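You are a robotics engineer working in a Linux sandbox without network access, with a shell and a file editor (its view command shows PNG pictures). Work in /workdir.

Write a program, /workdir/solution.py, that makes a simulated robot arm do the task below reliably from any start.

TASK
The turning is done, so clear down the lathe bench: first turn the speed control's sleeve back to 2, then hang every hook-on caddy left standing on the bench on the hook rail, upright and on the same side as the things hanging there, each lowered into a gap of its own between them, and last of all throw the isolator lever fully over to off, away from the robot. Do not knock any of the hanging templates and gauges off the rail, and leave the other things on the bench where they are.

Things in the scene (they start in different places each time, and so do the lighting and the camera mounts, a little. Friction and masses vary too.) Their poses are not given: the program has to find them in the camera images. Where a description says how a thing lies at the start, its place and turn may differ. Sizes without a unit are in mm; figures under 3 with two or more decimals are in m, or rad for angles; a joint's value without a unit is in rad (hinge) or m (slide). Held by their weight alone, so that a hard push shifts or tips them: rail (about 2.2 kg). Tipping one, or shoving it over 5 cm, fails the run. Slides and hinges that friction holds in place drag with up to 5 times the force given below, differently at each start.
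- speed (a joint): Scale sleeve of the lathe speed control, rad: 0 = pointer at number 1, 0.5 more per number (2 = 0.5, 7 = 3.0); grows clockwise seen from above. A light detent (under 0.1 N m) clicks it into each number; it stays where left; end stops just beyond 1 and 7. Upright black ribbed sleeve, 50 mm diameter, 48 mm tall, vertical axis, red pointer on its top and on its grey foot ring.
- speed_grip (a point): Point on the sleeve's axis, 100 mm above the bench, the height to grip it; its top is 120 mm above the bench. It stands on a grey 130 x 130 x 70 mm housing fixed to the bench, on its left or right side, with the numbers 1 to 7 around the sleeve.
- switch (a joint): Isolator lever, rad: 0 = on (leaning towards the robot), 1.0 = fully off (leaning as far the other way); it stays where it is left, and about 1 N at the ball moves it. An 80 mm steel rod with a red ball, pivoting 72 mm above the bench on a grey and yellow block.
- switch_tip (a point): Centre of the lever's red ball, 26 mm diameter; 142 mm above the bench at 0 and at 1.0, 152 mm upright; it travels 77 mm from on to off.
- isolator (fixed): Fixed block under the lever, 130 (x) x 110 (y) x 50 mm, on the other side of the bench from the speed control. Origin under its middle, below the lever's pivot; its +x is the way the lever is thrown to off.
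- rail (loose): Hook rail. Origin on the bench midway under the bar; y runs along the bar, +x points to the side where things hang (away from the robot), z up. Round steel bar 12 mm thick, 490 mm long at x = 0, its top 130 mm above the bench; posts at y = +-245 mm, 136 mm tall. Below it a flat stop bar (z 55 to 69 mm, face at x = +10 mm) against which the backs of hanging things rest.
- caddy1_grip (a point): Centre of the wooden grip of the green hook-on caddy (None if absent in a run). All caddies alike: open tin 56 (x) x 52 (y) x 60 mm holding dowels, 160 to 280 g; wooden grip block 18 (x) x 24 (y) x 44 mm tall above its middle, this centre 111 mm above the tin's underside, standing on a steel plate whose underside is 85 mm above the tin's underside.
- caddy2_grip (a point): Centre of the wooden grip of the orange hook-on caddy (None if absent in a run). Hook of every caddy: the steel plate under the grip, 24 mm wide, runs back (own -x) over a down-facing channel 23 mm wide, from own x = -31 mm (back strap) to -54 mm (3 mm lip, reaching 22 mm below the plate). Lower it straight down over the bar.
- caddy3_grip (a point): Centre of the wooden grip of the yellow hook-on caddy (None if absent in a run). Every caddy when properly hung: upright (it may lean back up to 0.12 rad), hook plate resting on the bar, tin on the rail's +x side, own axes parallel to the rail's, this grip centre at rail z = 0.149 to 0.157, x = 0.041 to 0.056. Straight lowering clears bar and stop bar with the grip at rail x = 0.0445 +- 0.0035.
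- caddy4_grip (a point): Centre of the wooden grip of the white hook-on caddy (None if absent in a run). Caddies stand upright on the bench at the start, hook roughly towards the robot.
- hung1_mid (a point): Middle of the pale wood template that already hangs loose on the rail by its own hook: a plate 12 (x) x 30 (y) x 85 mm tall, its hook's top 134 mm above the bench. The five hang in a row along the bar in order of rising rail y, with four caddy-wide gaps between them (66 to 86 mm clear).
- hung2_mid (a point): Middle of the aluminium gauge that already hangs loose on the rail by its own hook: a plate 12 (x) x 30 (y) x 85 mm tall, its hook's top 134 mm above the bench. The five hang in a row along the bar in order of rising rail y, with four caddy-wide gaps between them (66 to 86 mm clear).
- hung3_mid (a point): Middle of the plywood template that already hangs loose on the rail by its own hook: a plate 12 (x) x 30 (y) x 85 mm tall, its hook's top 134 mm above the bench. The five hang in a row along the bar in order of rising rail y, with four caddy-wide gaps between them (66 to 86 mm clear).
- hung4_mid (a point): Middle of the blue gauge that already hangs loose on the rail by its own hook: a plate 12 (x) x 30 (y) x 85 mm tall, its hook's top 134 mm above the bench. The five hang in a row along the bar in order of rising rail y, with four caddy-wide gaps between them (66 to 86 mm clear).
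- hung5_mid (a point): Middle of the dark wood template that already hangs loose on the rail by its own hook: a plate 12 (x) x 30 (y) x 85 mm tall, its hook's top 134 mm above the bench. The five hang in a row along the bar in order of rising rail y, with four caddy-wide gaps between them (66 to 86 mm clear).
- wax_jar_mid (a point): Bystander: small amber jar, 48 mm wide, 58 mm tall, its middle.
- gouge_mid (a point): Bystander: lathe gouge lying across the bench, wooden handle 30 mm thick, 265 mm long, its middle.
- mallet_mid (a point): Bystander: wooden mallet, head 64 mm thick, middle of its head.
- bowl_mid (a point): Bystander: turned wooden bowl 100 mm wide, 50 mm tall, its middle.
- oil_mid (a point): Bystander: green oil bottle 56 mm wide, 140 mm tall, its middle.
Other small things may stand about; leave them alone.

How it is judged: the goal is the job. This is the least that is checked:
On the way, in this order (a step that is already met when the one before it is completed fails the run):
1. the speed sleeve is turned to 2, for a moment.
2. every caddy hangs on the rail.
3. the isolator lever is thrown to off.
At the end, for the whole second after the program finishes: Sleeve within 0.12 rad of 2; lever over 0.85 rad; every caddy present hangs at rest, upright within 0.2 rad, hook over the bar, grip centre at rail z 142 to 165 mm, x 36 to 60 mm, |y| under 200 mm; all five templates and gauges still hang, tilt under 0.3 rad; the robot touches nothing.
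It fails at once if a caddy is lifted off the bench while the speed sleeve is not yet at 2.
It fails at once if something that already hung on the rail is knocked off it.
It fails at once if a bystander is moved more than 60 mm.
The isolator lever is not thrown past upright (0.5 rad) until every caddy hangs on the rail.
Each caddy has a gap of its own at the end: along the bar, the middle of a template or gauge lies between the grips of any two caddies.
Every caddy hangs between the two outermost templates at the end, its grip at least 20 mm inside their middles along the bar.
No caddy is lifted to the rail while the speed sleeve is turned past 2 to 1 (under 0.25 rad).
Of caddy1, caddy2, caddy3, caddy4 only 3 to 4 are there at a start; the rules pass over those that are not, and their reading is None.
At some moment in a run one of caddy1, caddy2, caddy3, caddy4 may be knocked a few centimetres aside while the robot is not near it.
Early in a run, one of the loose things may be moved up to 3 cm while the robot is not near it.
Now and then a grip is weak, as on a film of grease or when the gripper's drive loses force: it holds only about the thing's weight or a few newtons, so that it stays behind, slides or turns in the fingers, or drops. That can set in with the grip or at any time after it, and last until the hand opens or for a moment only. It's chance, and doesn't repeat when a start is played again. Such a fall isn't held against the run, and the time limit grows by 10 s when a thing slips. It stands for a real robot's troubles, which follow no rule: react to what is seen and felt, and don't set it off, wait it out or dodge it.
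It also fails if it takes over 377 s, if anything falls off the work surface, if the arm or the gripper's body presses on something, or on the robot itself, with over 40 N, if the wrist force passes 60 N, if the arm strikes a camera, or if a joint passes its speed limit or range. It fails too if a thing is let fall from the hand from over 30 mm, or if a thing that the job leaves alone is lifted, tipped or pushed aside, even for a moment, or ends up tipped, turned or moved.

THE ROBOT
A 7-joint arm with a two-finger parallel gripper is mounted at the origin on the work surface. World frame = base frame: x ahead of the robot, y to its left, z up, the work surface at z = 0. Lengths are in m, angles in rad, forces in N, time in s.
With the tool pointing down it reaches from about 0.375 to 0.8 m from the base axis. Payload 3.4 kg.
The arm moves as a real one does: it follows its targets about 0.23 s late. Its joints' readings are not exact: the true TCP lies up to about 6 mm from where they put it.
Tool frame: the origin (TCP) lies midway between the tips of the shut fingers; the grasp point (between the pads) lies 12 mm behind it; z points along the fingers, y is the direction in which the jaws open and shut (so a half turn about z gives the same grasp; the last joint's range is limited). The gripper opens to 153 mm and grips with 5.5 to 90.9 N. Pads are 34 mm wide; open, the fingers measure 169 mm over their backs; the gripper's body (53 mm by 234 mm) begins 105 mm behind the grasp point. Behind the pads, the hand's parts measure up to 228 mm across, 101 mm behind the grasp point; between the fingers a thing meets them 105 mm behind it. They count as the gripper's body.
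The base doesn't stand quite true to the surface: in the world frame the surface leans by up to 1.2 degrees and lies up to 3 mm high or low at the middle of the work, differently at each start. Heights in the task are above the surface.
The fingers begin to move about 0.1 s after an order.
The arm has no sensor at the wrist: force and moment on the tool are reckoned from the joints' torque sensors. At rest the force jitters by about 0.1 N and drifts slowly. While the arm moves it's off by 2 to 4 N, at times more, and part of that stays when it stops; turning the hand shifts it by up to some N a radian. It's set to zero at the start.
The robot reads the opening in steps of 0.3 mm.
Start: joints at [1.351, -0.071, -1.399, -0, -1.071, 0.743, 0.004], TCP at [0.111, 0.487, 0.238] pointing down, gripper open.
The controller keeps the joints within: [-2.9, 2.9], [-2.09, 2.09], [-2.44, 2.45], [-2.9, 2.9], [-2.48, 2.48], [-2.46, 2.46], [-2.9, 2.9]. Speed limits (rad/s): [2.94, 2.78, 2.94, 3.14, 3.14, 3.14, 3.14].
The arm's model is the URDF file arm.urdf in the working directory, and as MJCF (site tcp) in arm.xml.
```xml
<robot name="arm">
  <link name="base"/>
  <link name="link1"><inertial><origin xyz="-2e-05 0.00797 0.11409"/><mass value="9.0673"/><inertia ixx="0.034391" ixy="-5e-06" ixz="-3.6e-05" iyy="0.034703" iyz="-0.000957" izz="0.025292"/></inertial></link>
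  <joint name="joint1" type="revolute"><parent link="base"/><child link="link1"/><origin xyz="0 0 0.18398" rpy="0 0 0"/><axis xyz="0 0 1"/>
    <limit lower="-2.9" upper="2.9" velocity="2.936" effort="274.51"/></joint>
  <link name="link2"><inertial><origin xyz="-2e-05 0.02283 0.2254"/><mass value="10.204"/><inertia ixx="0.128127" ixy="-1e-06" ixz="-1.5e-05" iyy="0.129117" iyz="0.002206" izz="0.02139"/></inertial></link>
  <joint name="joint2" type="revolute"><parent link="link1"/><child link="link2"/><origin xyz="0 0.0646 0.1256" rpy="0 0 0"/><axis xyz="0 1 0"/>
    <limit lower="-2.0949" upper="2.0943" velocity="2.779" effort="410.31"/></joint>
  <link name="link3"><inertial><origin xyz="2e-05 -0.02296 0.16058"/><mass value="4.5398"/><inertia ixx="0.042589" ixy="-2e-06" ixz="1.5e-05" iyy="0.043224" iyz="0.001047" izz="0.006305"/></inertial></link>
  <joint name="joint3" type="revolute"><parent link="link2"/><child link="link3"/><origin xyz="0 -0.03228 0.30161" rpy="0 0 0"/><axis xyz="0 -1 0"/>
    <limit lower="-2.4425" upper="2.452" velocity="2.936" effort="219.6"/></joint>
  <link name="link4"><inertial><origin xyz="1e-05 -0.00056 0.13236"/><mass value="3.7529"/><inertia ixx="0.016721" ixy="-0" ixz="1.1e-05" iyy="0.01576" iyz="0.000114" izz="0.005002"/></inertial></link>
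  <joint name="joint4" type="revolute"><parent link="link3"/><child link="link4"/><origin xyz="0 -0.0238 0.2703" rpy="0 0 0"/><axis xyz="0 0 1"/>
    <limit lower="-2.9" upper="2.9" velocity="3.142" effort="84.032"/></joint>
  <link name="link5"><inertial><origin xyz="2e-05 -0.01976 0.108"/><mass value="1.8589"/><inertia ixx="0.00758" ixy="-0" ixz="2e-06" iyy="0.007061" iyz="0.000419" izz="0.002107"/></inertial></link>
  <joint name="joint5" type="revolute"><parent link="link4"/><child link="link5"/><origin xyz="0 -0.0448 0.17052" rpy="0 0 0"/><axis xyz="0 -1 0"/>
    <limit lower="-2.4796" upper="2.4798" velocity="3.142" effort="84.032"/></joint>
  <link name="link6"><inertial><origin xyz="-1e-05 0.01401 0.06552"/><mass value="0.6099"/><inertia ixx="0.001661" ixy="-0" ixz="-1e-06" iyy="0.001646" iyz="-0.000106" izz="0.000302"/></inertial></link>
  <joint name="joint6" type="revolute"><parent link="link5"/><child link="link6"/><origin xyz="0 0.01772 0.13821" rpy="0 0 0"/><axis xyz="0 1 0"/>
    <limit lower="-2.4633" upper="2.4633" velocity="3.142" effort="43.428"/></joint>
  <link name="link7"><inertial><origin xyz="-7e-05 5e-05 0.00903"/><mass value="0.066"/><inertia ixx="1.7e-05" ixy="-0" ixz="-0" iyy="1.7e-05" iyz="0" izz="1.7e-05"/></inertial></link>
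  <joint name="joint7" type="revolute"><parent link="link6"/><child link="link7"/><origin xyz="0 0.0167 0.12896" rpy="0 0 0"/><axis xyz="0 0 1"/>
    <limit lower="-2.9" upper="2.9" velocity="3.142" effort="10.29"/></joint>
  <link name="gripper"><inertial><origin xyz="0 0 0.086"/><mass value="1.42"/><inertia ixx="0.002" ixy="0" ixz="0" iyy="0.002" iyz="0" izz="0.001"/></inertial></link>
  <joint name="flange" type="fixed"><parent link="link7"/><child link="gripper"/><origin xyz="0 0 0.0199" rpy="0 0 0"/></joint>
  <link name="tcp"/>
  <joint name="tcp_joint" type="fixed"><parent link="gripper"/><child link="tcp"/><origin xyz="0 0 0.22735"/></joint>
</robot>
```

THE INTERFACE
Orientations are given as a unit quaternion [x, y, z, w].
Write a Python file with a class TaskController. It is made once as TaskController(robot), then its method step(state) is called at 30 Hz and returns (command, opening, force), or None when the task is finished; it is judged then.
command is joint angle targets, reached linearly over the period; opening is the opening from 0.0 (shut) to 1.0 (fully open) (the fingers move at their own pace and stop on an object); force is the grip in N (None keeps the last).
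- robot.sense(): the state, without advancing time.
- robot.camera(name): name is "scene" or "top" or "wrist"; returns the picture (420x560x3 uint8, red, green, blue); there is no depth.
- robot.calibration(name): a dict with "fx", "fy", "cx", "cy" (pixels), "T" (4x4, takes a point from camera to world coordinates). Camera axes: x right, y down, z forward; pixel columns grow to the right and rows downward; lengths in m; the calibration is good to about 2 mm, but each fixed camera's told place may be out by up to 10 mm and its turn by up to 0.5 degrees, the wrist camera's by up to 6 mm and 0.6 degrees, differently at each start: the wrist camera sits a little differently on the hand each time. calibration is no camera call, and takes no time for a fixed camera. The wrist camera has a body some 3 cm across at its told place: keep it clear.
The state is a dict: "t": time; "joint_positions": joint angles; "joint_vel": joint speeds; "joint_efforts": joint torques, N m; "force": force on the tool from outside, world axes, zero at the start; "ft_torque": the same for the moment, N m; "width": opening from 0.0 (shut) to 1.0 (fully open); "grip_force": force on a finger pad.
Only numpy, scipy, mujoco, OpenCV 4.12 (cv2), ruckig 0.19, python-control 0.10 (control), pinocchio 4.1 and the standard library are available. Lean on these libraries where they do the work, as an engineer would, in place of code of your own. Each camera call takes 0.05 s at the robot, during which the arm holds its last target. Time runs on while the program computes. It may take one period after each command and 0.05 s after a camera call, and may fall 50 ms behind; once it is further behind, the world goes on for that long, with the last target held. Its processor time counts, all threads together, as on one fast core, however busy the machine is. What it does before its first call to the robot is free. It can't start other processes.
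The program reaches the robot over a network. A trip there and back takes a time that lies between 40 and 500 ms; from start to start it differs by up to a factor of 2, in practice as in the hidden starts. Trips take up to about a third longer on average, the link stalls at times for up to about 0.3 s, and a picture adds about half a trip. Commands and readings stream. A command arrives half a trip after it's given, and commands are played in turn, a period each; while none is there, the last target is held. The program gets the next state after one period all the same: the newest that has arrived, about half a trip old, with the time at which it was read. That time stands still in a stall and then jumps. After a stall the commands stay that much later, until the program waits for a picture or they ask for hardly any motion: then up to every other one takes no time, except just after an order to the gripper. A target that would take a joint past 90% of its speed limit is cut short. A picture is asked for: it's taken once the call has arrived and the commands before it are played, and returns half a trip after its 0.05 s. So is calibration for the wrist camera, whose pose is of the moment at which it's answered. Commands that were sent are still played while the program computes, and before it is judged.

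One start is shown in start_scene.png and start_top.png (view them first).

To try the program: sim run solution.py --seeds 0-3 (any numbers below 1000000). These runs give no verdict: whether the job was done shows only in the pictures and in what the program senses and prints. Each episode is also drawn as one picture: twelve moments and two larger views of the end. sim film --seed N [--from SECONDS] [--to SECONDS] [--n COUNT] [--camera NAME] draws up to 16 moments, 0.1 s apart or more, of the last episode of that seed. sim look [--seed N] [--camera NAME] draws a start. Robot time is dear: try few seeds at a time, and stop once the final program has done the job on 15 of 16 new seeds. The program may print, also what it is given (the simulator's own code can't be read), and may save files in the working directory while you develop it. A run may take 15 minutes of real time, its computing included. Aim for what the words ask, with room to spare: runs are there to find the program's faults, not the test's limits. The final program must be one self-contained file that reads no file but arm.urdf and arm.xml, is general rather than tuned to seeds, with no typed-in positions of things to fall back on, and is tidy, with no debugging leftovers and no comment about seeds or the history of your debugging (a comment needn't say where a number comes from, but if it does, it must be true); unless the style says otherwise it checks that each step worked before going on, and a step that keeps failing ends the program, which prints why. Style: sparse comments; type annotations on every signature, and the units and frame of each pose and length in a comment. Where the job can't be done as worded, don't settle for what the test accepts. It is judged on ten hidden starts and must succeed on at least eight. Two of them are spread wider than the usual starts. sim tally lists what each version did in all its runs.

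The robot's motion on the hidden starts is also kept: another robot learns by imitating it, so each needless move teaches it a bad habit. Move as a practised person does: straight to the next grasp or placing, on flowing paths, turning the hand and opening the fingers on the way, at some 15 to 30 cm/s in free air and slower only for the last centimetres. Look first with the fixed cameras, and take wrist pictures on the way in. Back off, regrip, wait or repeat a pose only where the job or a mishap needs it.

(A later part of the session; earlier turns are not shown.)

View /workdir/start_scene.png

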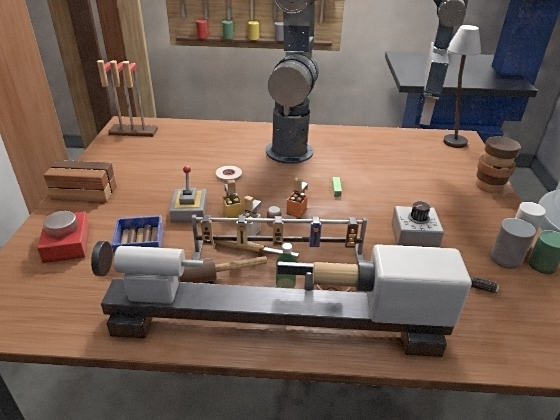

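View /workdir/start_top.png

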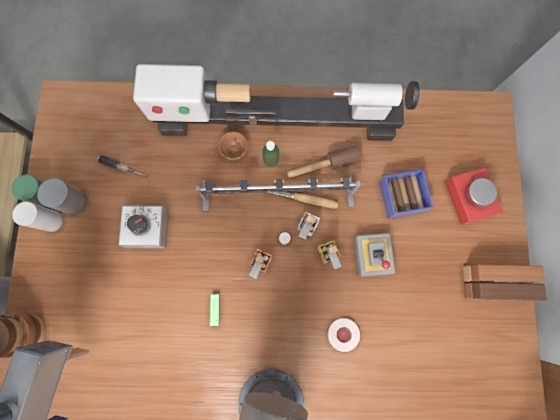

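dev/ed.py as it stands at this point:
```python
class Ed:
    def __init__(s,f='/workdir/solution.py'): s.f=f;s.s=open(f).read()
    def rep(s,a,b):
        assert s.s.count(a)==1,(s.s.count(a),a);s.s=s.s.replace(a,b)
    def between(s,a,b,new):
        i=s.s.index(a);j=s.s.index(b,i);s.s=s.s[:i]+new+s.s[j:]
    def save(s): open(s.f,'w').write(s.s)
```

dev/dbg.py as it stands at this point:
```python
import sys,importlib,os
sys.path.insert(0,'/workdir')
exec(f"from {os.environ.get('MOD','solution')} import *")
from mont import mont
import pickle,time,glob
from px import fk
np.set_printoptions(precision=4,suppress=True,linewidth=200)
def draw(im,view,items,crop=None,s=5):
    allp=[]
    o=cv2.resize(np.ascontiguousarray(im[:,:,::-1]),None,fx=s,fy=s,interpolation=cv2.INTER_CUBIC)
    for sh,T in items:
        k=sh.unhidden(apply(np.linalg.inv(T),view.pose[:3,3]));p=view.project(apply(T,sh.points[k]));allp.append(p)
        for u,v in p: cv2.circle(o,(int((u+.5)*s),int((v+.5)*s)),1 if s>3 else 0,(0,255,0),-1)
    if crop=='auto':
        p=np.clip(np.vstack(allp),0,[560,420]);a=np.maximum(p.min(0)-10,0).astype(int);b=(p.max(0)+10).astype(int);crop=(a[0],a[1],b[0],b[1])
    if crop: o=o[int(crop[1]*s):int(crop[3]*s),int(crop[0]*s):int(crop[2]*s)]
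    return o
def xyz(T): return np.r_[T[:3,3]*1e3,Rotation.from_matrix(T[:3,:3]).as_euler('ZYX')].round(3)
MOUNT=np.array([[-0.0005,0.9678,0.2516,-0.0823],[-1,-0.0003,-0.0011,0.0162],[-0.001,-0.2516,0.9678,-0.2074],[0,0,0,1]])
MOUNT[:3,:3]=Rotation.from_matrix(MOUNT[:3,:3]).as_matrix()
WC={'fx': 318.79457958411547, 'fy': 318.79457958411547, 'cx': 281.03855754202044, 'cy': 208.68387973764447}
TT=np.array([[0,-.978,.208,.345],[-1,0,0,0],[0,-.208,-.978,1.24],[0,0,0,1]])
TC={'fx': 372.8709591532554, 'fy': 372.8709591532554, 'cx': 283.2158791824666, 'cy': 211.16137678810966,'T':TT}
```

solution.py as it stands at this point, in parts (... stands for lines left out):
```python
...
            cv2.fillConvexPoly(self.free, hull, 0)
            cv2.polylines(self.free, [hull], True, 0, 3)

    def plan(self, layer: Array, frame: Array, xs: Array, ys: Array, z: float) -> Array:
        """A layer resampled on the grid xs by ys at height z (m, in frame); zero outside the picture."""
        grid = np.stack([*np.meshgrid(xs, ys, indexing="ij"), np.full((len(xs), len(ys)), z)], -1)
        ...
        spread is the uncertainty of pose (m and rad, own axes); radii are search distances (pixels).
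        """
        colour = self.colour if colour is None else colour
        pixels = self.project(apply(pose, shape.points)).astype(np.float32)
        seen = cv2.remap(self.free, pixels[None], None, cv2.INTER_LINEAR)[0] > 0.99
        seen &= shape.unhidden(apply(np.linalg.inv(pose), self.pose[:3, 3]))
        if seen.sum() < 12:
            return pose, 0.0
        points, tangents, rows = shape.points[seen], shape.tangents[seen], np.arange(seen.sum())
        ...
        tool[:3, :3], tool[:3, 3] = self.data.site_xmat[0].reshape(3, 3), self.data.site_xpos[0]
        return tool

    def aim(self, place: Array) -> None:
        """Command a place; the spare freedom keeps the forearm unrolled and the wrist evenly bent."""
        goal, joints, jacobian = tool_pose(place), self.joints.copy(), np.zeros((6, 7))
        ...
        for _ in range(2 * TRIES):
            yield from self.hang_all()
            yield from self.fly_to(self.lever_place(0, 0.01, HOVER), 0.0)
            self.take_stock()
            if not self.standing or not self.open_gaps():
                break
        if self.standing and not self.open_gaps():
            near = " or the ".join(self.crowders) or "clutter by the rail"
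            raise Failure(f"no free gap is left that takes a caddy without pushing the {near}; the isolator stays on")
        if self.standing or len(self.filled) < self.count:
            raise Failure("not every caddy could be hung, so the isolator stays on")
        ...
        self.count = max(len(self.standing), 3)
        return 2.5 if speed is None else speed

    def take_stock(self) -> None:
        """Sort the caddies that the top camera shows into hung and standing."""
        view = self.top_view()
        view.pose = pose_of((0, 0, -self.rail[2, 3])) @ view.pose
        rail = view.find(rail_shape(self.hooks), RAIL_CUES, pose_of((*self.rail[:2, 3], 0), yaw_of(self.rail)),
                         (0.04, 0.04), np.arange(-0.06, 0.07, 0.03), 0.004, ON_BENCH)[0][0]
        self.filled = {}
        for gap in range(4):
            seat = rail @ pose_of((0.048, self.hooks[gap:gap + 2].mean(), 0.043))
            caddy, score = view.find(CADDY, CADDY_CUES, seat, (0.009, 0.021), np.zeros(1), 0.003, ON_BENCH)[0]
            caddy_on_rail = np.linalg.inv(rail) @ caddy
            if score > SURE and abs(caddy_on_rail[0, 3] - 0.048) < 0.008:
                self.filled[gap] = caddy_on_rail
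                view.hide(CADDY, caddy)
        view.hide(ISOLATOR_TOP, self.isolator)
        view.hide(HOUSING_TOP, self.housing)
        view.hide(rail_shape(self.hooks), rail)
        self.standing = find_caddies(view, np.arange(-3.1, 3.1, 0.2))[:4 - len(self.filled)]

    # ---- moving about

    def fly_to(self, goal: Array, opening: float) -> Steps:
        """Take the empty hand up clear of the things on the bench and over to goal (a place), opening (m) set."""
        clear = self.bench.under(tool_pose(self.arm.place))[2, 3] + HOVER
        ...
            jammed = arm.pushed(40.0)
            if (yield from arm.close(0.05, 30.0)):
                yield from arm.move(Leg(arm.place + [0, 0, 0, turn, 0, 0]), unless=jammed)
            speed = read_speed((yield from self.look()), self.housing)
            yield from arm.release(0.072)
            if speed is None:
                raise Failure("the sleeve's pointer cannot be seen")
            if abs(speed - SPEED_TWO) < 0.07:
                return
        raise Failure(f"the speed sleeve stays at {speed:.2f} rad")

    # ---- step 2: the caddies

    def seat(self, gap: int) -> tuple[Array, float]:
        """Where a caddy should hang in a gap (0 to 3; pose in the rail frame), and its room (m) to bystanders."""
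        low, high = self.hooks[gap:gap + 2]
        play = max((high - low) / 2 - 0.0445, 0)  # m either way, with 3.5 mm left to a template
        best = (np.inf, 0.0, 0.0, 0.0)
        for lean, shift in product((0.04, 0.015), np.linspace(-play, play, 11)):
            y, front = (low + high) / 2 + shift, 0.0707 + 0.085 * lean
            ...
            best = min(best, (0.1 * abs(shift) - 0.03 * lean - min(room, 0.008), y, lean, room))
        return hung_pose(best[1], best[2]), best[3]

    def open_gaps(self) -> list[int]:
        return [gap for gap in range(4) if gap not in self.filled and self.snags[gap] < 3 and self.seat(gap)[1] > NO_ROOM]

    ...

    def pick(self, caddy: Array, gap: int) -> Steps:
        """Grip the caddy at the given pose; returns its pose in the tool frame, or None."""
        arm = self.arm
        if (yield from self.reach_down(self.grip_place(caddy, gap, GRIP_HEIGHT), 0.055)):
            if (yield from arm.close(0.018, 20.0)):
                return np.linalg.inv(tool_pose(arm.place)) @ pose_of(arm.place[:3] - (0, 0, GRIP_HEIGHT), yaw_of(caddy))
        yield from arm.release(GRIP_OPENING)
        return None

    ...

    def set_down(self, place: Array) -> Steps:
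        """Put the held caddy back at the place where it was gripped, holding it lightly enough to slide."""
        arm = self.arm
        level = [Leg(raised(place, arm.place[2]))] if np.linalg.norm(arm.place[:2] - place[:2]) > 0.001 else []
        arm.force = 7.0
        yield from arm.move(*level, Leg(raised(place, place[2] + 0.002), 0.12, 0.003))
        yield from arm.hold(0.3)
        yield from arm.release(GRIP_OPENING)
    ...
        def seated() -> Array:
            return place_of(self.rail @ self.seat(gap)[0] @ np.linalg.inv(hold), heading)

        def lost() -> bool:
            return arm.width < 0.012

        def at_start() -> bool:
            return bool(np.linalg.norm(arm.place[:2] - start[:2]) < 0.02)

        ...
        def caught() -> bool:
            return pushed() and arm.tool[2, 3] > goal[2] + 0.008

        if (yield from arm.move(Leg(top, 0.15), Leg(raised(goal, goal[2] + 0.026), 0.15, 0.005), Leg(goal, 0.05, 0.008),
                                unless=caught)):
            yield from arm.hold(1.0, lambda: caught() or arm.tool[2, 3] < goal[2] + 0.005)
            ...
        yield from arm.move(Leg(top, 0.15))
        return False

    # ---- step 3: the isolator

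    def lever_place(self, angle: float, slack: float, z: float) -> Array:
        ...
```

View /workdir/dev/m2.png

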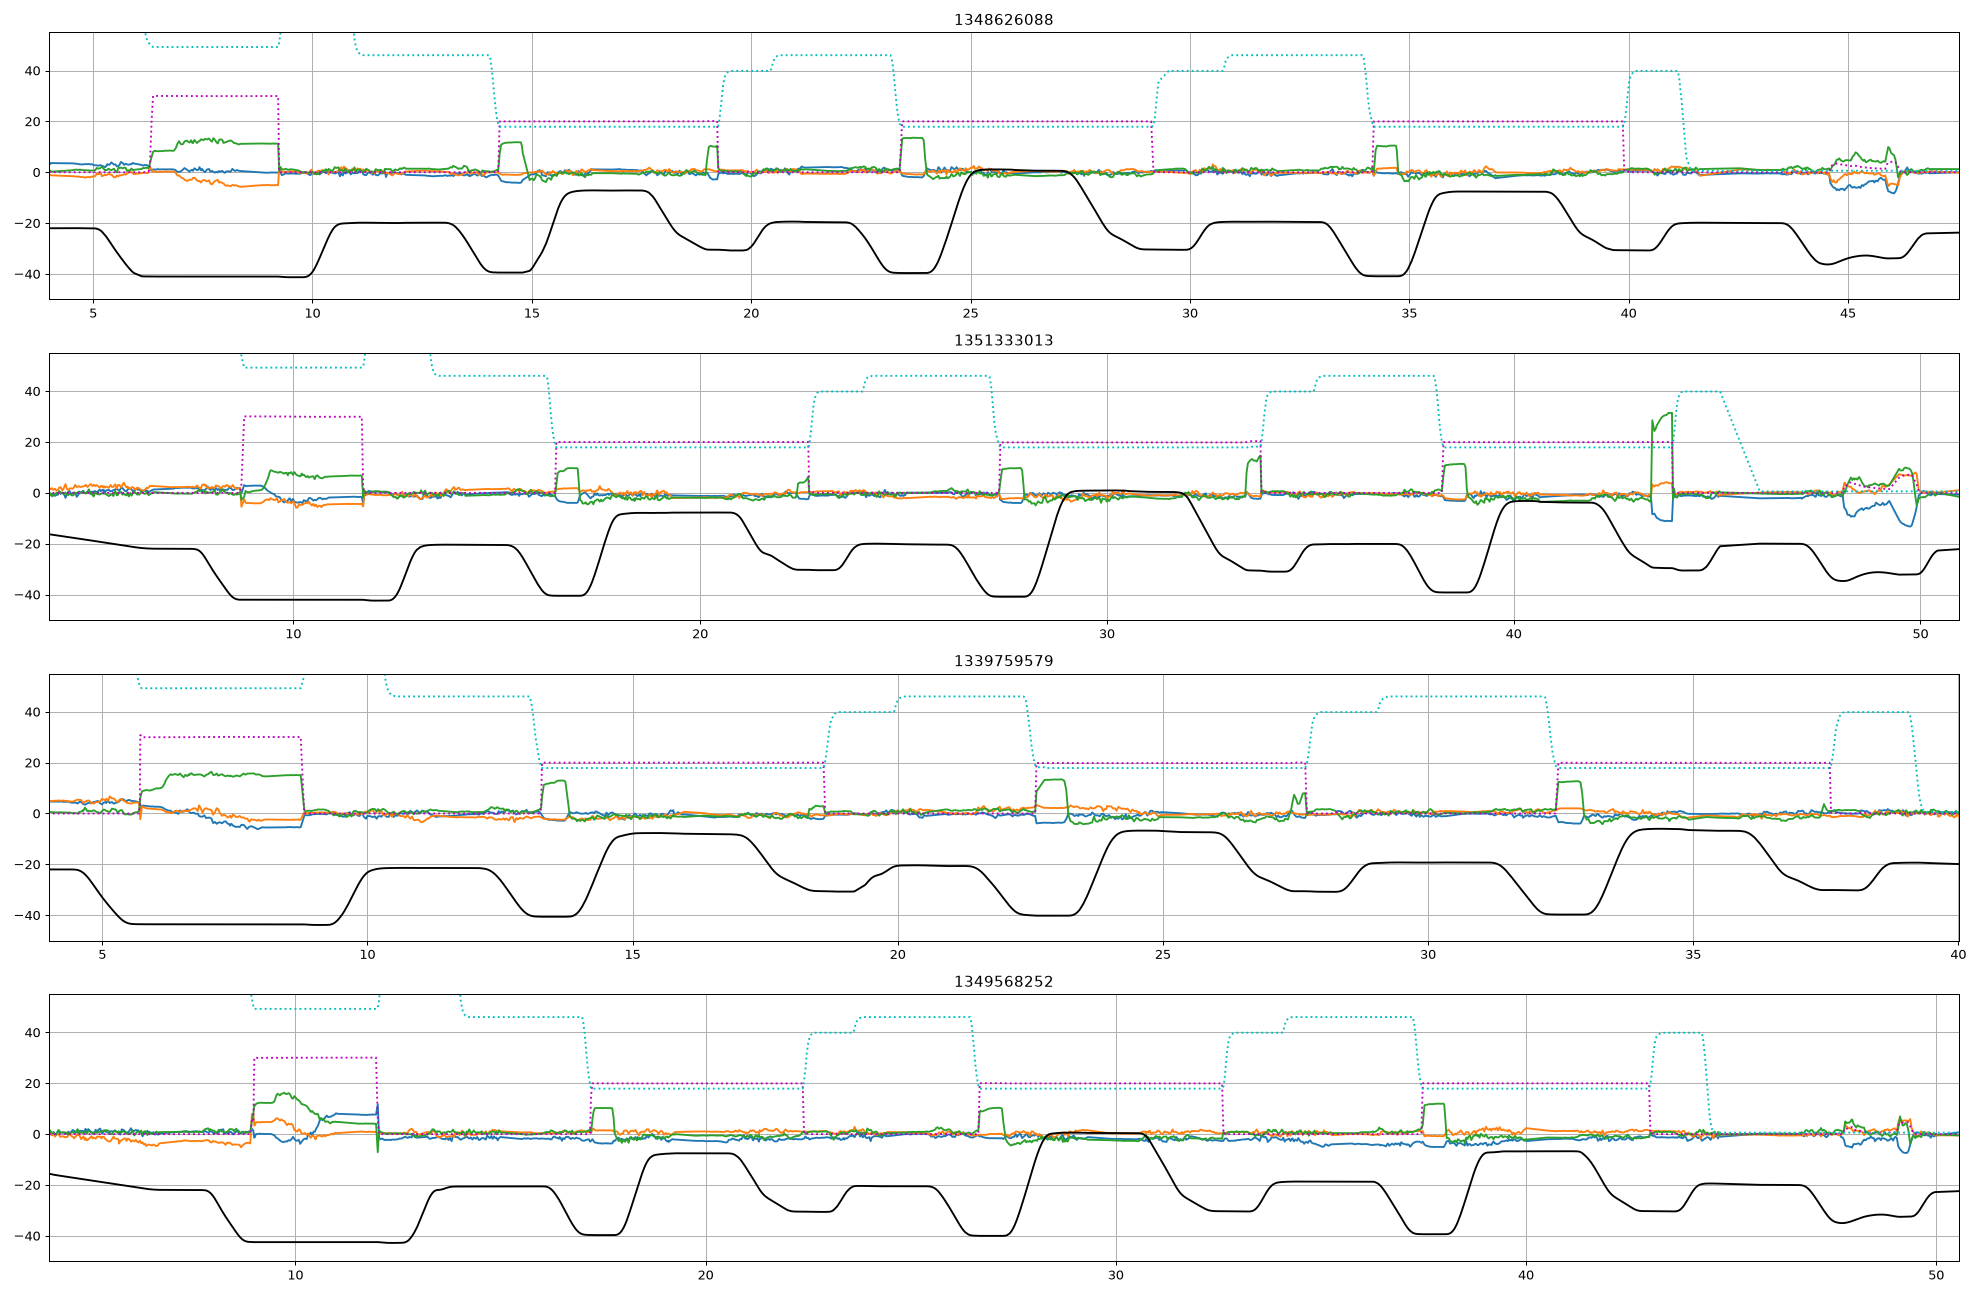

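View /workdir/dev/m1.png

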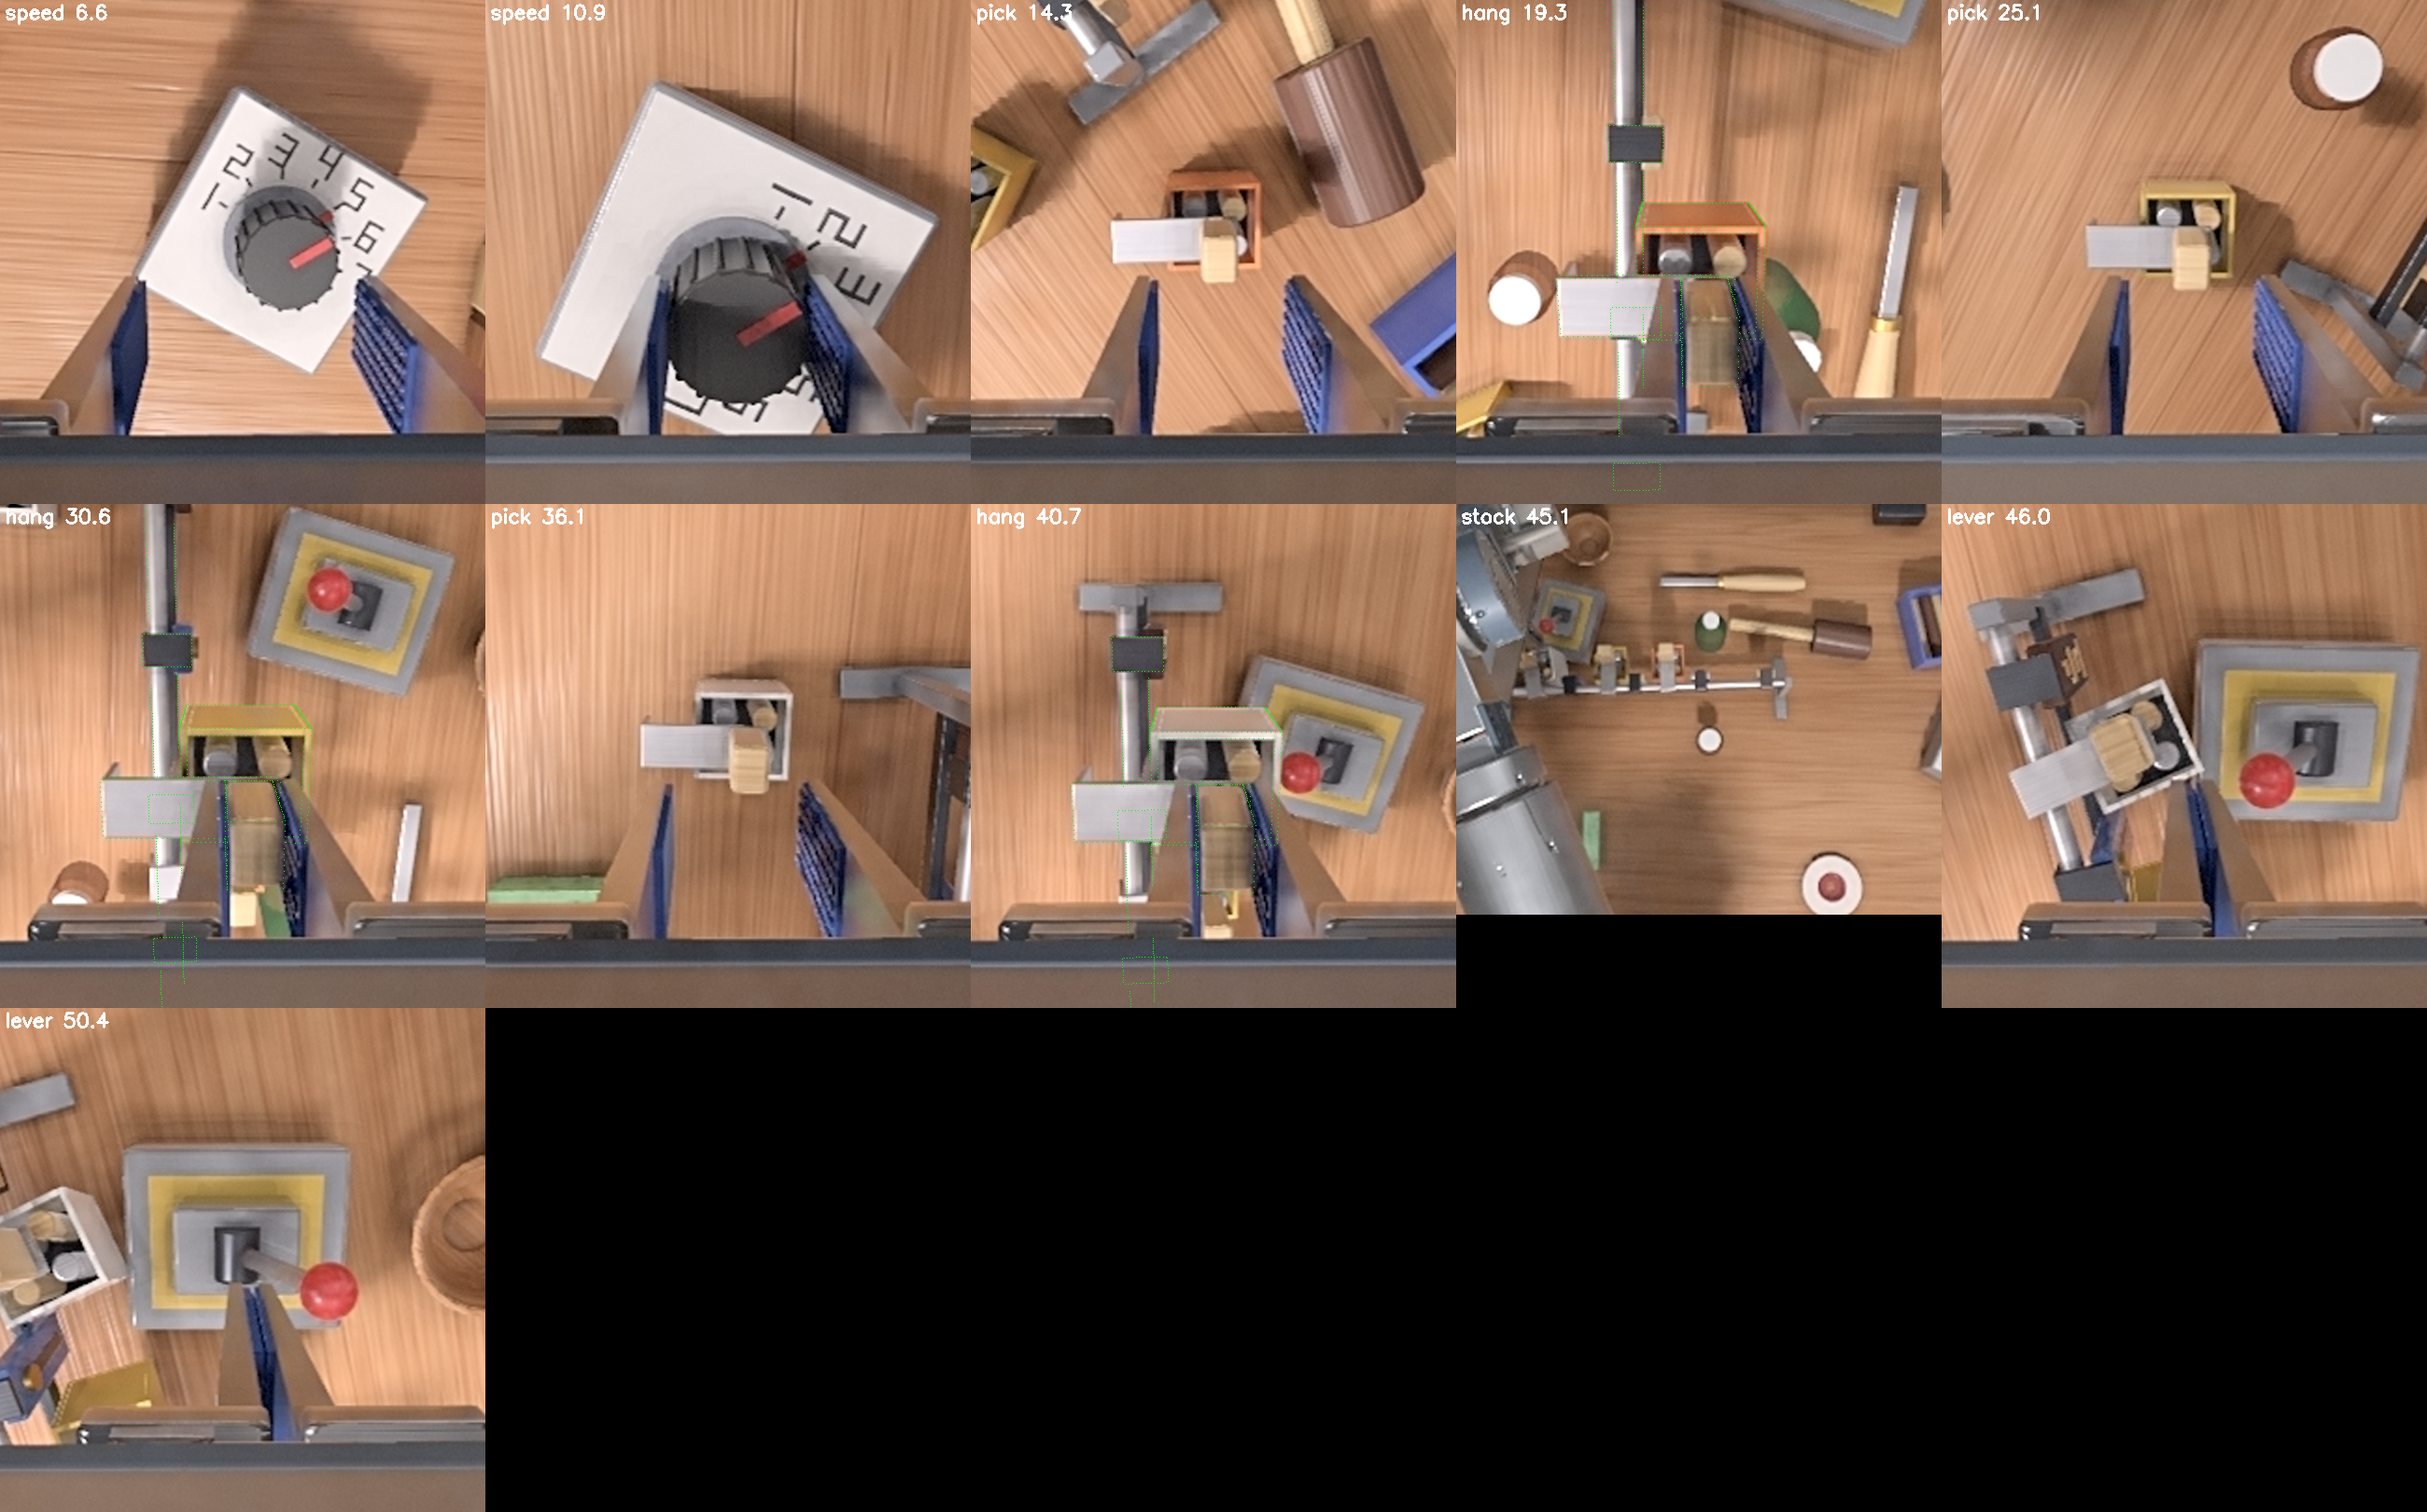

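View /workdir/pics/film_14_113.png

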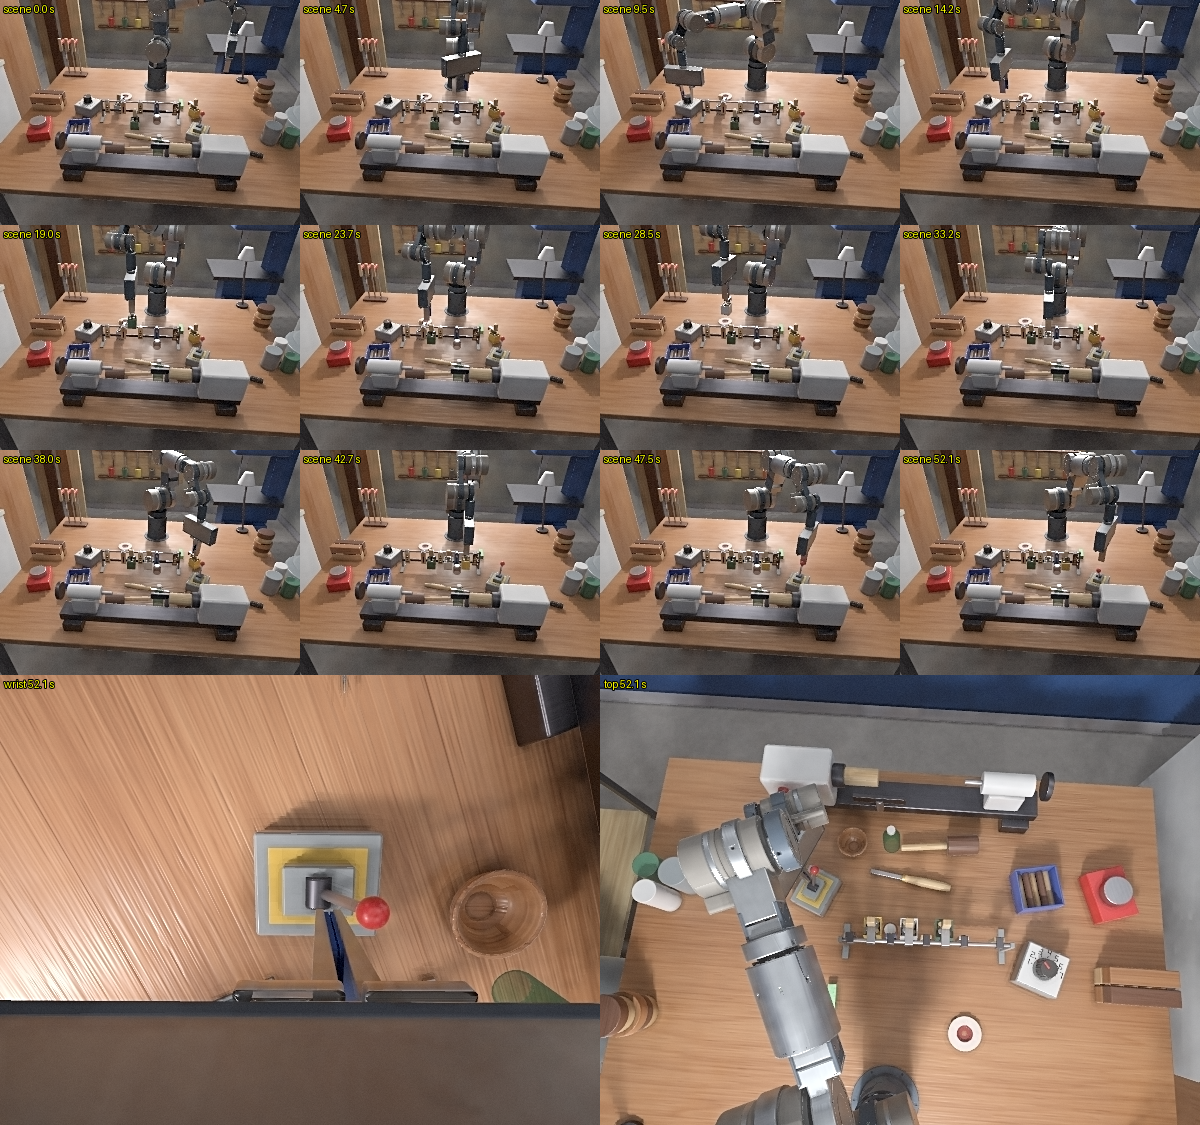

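```bash
cd /workdir/dev; python - <<'E'
from ed import *
e=Ed()
e.rep('''    def plan(self''','''    def hide_rods(self, joints: Array, radius: float) -> None:
        """Ignore the pixels covered by rods of a radius (m) between successive points (m, world)."""
        centres = np.vstack([np.linspace(a, b, 6) for a, b in zip(joints, joints[1:])])
        depths = (centres - self.pose[:3, 3]) @ self.pose[:3, 2]
        for pixel, depth in zip(self.project(centres), depths):
            cv2.circle(self.free, pixel.astype(int), int(radius * self.focal[0] / depth), 0, -1)

    def shows(self, points: Array) -> Array:
        """Which points (m, world) fall on pixels that are not ignored."""
        return cv2.remap(self.free, self.project(points)[None].astype(np.float32), None, cv2.INTER_LINEAR)[0] > 0.99

    def plan(self''')
e.rep('''        pixels = self.project(apply(pose, shape.points)).astype(np.float32)
        seen = cv2.remap(self.free, pixels[None], None, cv2.INTER_LINEAR)[0] > 0.99
        seen &= shape.unhidden(apply(np.linalg.inv(pose), self.pose[:3, 3]))
''','''        seen = self.shows(apply(pose, shape.points)) & shape.unhidden(apply(np.linalg.inv(pose), self.pose[:3, 3]))
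''')
e.rep('''    def aim(self''','''    def skeleton(self) -> Array:
        """Where the arm's joints are as commanded (m, world)."""
        self.forward(self.joints)
        return self.data.xpos[1:].copy()

    def aim(self''')
e.between("    def take_stock","    # ---- moving about",'''    def take_stock(self) -> None:
        """Sort the caddies that the top camera shows into hung and standing."""
        view = self.top_view()
        view.hide_rods(self.arm.skeleton(), 0.075)
        view.hide(hand_shape(self.arm.opening), tool_pose(self.arm.place))
        rail = view.find(rail_shape(self.hooks), RAIL_CUES, pose_of((*self.rail[:2, 3], 0), yaw_of(self.rail)),
                         (0.04, 0.04), np.arange(-0.09, 0.1, 0.03), 0.004, ON_BENCH)[0][0]
        for gap in range(4):
            seat = rail @ pose_of((0.048, self.hooks[gap:gap + 2].mean(), 0.043))
            if view.shows(apply(seat, CADDY.points)).mean() > 0.9:
                caddy, score = view.find(CADDY, CADDY_CUES, seat, (0.009, 0.021), np.zeros(1), 0.003, ON_BENCH)[0]
                enough = SURE if self.filled.pop(gap, None) is None else GLIMPSE
                if score > enough and abs((np.linalg.inv(seat) @ caddy)[0, 3]) < 0.01:
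                    self.filled[gap] = np.linalg.inv(rail) @ caddy
        for pose in self.filled.values():
            view.hide(CADDY, rail @ pose)
        view.hide(ISOLATOR_TOP, self.isolator)
        view.hide(HOUSING_TOP, self.housing)
        view.hide(rail_shape(self.hooks), rail)
        self.standing = find_caddies(view, np.arange(-3.1, 3.1, 0.2))[:4 - len(self.filled)]

''')
e.rep('''            self.take_stock()
            if not self.standing or''','''            self.take_stock()
            if len(self.filled) + len(self.standing) < self.count:  # the arm may be hiding one
                yield from self.fly_to(upright(apply(self.housing, (0, 0, HOVER)), self.arm.place[3]), GRIP_OPENING)
                yield from self.arm.hold(0.3)
                self.take_stock()
            if not self.standing or''')
e.rep('''        arm = self.arm
        view = yield from self.look()
        self.isolator, score''','''        arm = self.arm
        if apart(tool_pose(arm.place), self.isolator) > 0.1:
            yield from self.fly_to(self.lever_place(0, 0.01, HOVER), 0.0)
        view = yield from self.look()
        self.isolator, score''')
e.between("        best = (np.inf","    def open_gaps",'''        to_rail = np.linalg.inv(self.rail)
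        things = [(centre[None], CROWDERS[name][0], -1.0) for name, centre in self.crowders.items()]
        things.append((apply(to_rail @ self.housing, HOUSING.points)[:, :2], 0.002, -1.0))
        things.append((apply(to_rail @ self.isolator, ISOLATOR.points)[:, :2], 0.002, 0.0))  # low enough to hang on
        best = (np.inf, 0.0, 0.0, 0.0)
        for lean, shift in product((0.04, 0.015), np.linspace(-play, play, 11)):
            y = (low + high) / 2 + shift
            tin = (0.012, y - 0.026), (0.0707 + 0.085 * lean, y + 0.026)  # m, corners of its footprint (rail frame)
            room = min(max(np.linalg.norm(points - np.clip(points, *tin), axis=1).min() - radius, floor)
                       for points, radius, floor in things)
            best = min(best, (0.1 * abs(shift) - 0.03 * lean - min(room, 0.008), y, lean, room))
        return hung_pose(best[1], best[2]), best[3]

''')
e.rep("HOUSING.points)[:, :2], 0.002, -1.0)","HOUSING.points)[:, :2], 0.003, -1.0)")
e.between("        if (yield from arm.move(Leg(top, 0.15)","    # ---- step 3",'''        arm.force = 12.0  # light enough to slide if the caddy lands early
        if (yield from arm.move(Leg(top, 0.15), Leg(raised(goal, goal[2] + 0.026), 0.15, 0.005), Leg(goal, 0.05, 0.008),
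                                unless=lambda: caught() or arm.empty)):
            yield from arm.hold(1.0, lambda: caught() or arm.tool[2, 3] < goal[2] + 0.007)
            if not caught() and not arm.empty:
                yield from arm.release(0.04)
                return True
        if not arm.empty:
            print("A caddy caught on the way down.")
            self.snags[gap] += 1
        yield from arm.move(Leg(top, 0.15))
        return False

''')
e.rep('''        def lost() -> bool:
            return arm.width < 0.012

''','')
e.s=e.s.replace("lost()","arm.empty")
e.rep('''    @property
    def firm''','''    @property
    def empty(self) -> bool:
        """Whether the fingers have shut past the width of a caddy's grip."""
        return self.width < 0.012

    @property
    def firm''')
e.between("            speed = read_speed((yield from self.look()), self.housing)","        raise Failure(f\"the speed sleeve stays",'''            speed = read_speed((yield from self.look()), self.housing)
            yield from arm.release(0.072)
            if speed is None or abs(speed - SPEED_TWO) > 0.07:  # let go, the detent may click it either way
                speed = read_speed((yield from self.look()), self.housing)
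            if speed is None:
                raise Failure("the sleeve's pointer cannot be seen")
            if abs(speed - SPEED_TWO) <= 0.07:
                return
''')
e.save()
E
cat > a14.py <<'E'
from dbg import *
import solution as S
# stock pictures: margins and arm mask
out=[]
for f in sorted(glob.glob('data/run_1[23]????????.pkl')):
    d=pickle.load(open(f,'rb'))
    for p in d['pics']:
        if p['tag']!='stock': continue
        class R:
            camera=lambda s,n:p['im'];calibration=lambda s,n:d['cal']['top']
        c=TaskController(R());c.arm.start(dict(joint_positions=p['q'],width=0));c.arm.opening=0;c.rail=p['rail'];c.hooks=p['hooks'];c.isolator=d['iso'];c.housing=d['housing'];c.filled=dict(p['filled'])
        sc=[];of=View.find
        def ff(s,*a): r=of(s,*a);sc.append([round(x[1],2) for x in r[:2]]);ff.v=s;return r
        View.find=ff;t=time.process_time();c.take_stock();t=time.process_time()-t;View.find=of
        print(f,list(p['filled']),list(c.filled),len(c.standing),sc,round(t,2));out.append((p['im'][:,:,::-1]*(.45+.55*ff.v.free[...,None])).astype(np.uint8))
mont(out,4,'m1.png')
# reach
Q=np.array([1.351,-0.071,-1.399,0,-1.071,0.743,0.004])
for tgt in [(.76,.2,.3),(.8,.2,.3),(.82,.2,.27),(.8,.2,.14),(.33,0,.1),(.3,0,.26),(.2,-.5,.2),(.6,.55,.2)]:
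    a=Arm();a.start(dict(joint_positions=Q));q=[]
    try:
        for _ in a.move(Leg(upright((.5,0,.25),1.5))): pass
        for _ in a.move(Leg(upright(tgt,1.5))): q.append(a.joints)
        print(tgt,a.joints.round(2),(a.forward(a.joints)[:3,3]-tgt).round(4),abs(np.diff(q,axis=0)).max()*30)
    except Failure as e: print(tgt,e)
d=pickle.load(open(sorted(glob.glob('data/p0_*'))[0],'rb'));mont([cv2.resize(d['top'][60:160,115:235,::-1],None,fx=6,fy=6),cv2.resize(d['scene'][230:330,360:480,::-1],None,fx=6,fy=6)],2,'m2.png')
E
python a14.py
```

View /workdir/dev/m1.png

View /workdir/dev/m2.png

```text
data/run_1226477889.pkl [3, 1, 0] [0, 1, 3] 0 [[0.7], [0.72], [0.77], [0.11], [0.68], [0.22, 0.17]] 0.49
data/run_1234767881.pkl [3, 2, 1, 0] [0, 1, 2, 3] 0 [[0.63], [0.62], [0.65], [0.61], [0.64], [0.21, 0.2]] 0.47
data/run_1240275807.pkl [0, 1, 2, 3] [0, 1, 2, 3] 0 [[0.69], [0.57], [0.62], [0.66], [0.62], [0.23, 0.18]] 0.48
data/run_1256804360.pkl [0, 1, 2, 3] [0, 1, 2, 3] 0 [[0.6], [0.57], [0.7], [0.63], [0.63], [0.25, 0.15]] 0.49
data/run_1339759579.pkl [3, 2, 0] [0, 2, 3] 1 [[0.64], [0.7], [0.12], [0.7], [0.66], [0.71, 0.3]] 0.49
data/run_1348626088.pkl [2, 1, 0] [0, 1, 2] 0 [[0.66], [0.71], [0.71], [0.64], [0.03], [0.2, 0.17]] 0.48
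data/run_1349568252.pkl [1, 2, 3] [1, 2, 3] 0 [[0.55], [0.05], [0.63], [0.67], [0.72], [0.17, 0.17]] 0.47
data/run_1351333013.pkl [1, 2, 3] [3, 1, 2] 0 [[0.3], [0.06], [0.73], [0.67], [0.28, 0.26]] 0.49
(0.76, 0.2, 0.3) [ 0.26  1.09  0.05 -0.   -0.5   1.6  -1.24] [-0. -0. -0.] 1.7031436878048152
(0.8, 0.2, 0.3) the arm cannot reach [0.763 0.176 0.294]
(0.82, 0.2, 0.27) the arm cannot reach [0.782 0.176 0.268]
(0.8, 0.2, 0.14) [ 0.25  1.17 -0.08  0.   -0.7   1.2  -1.25] [-0. -0. -0.] 1.4304687223210955
(0.33, 0, 0.1) [ 0.01 -0.65 -2.13  0.   -1.1   0.57 -1.49] [ 0. -0.  0.] 0.9064045788057307
(0.3, 0, 0.26) [ 0.01 -0.69 -1.81  0.   -1.26  0.77 -1.49] [ 0. -0.  0.] 0.8683219800999331
(0.2, -0.5, 0.2) [-1.19  0.03 -1.39 -0.   -0.98  0.74 -2.69] [-0.  0. -0.] 0.6441594864850608
(0.6, 0.55, 0.2) [ 0.74  1.16  0.    0.   -0.65  1.33 -0.76] [-0. -0. -0.] 1.3718941823196458
```

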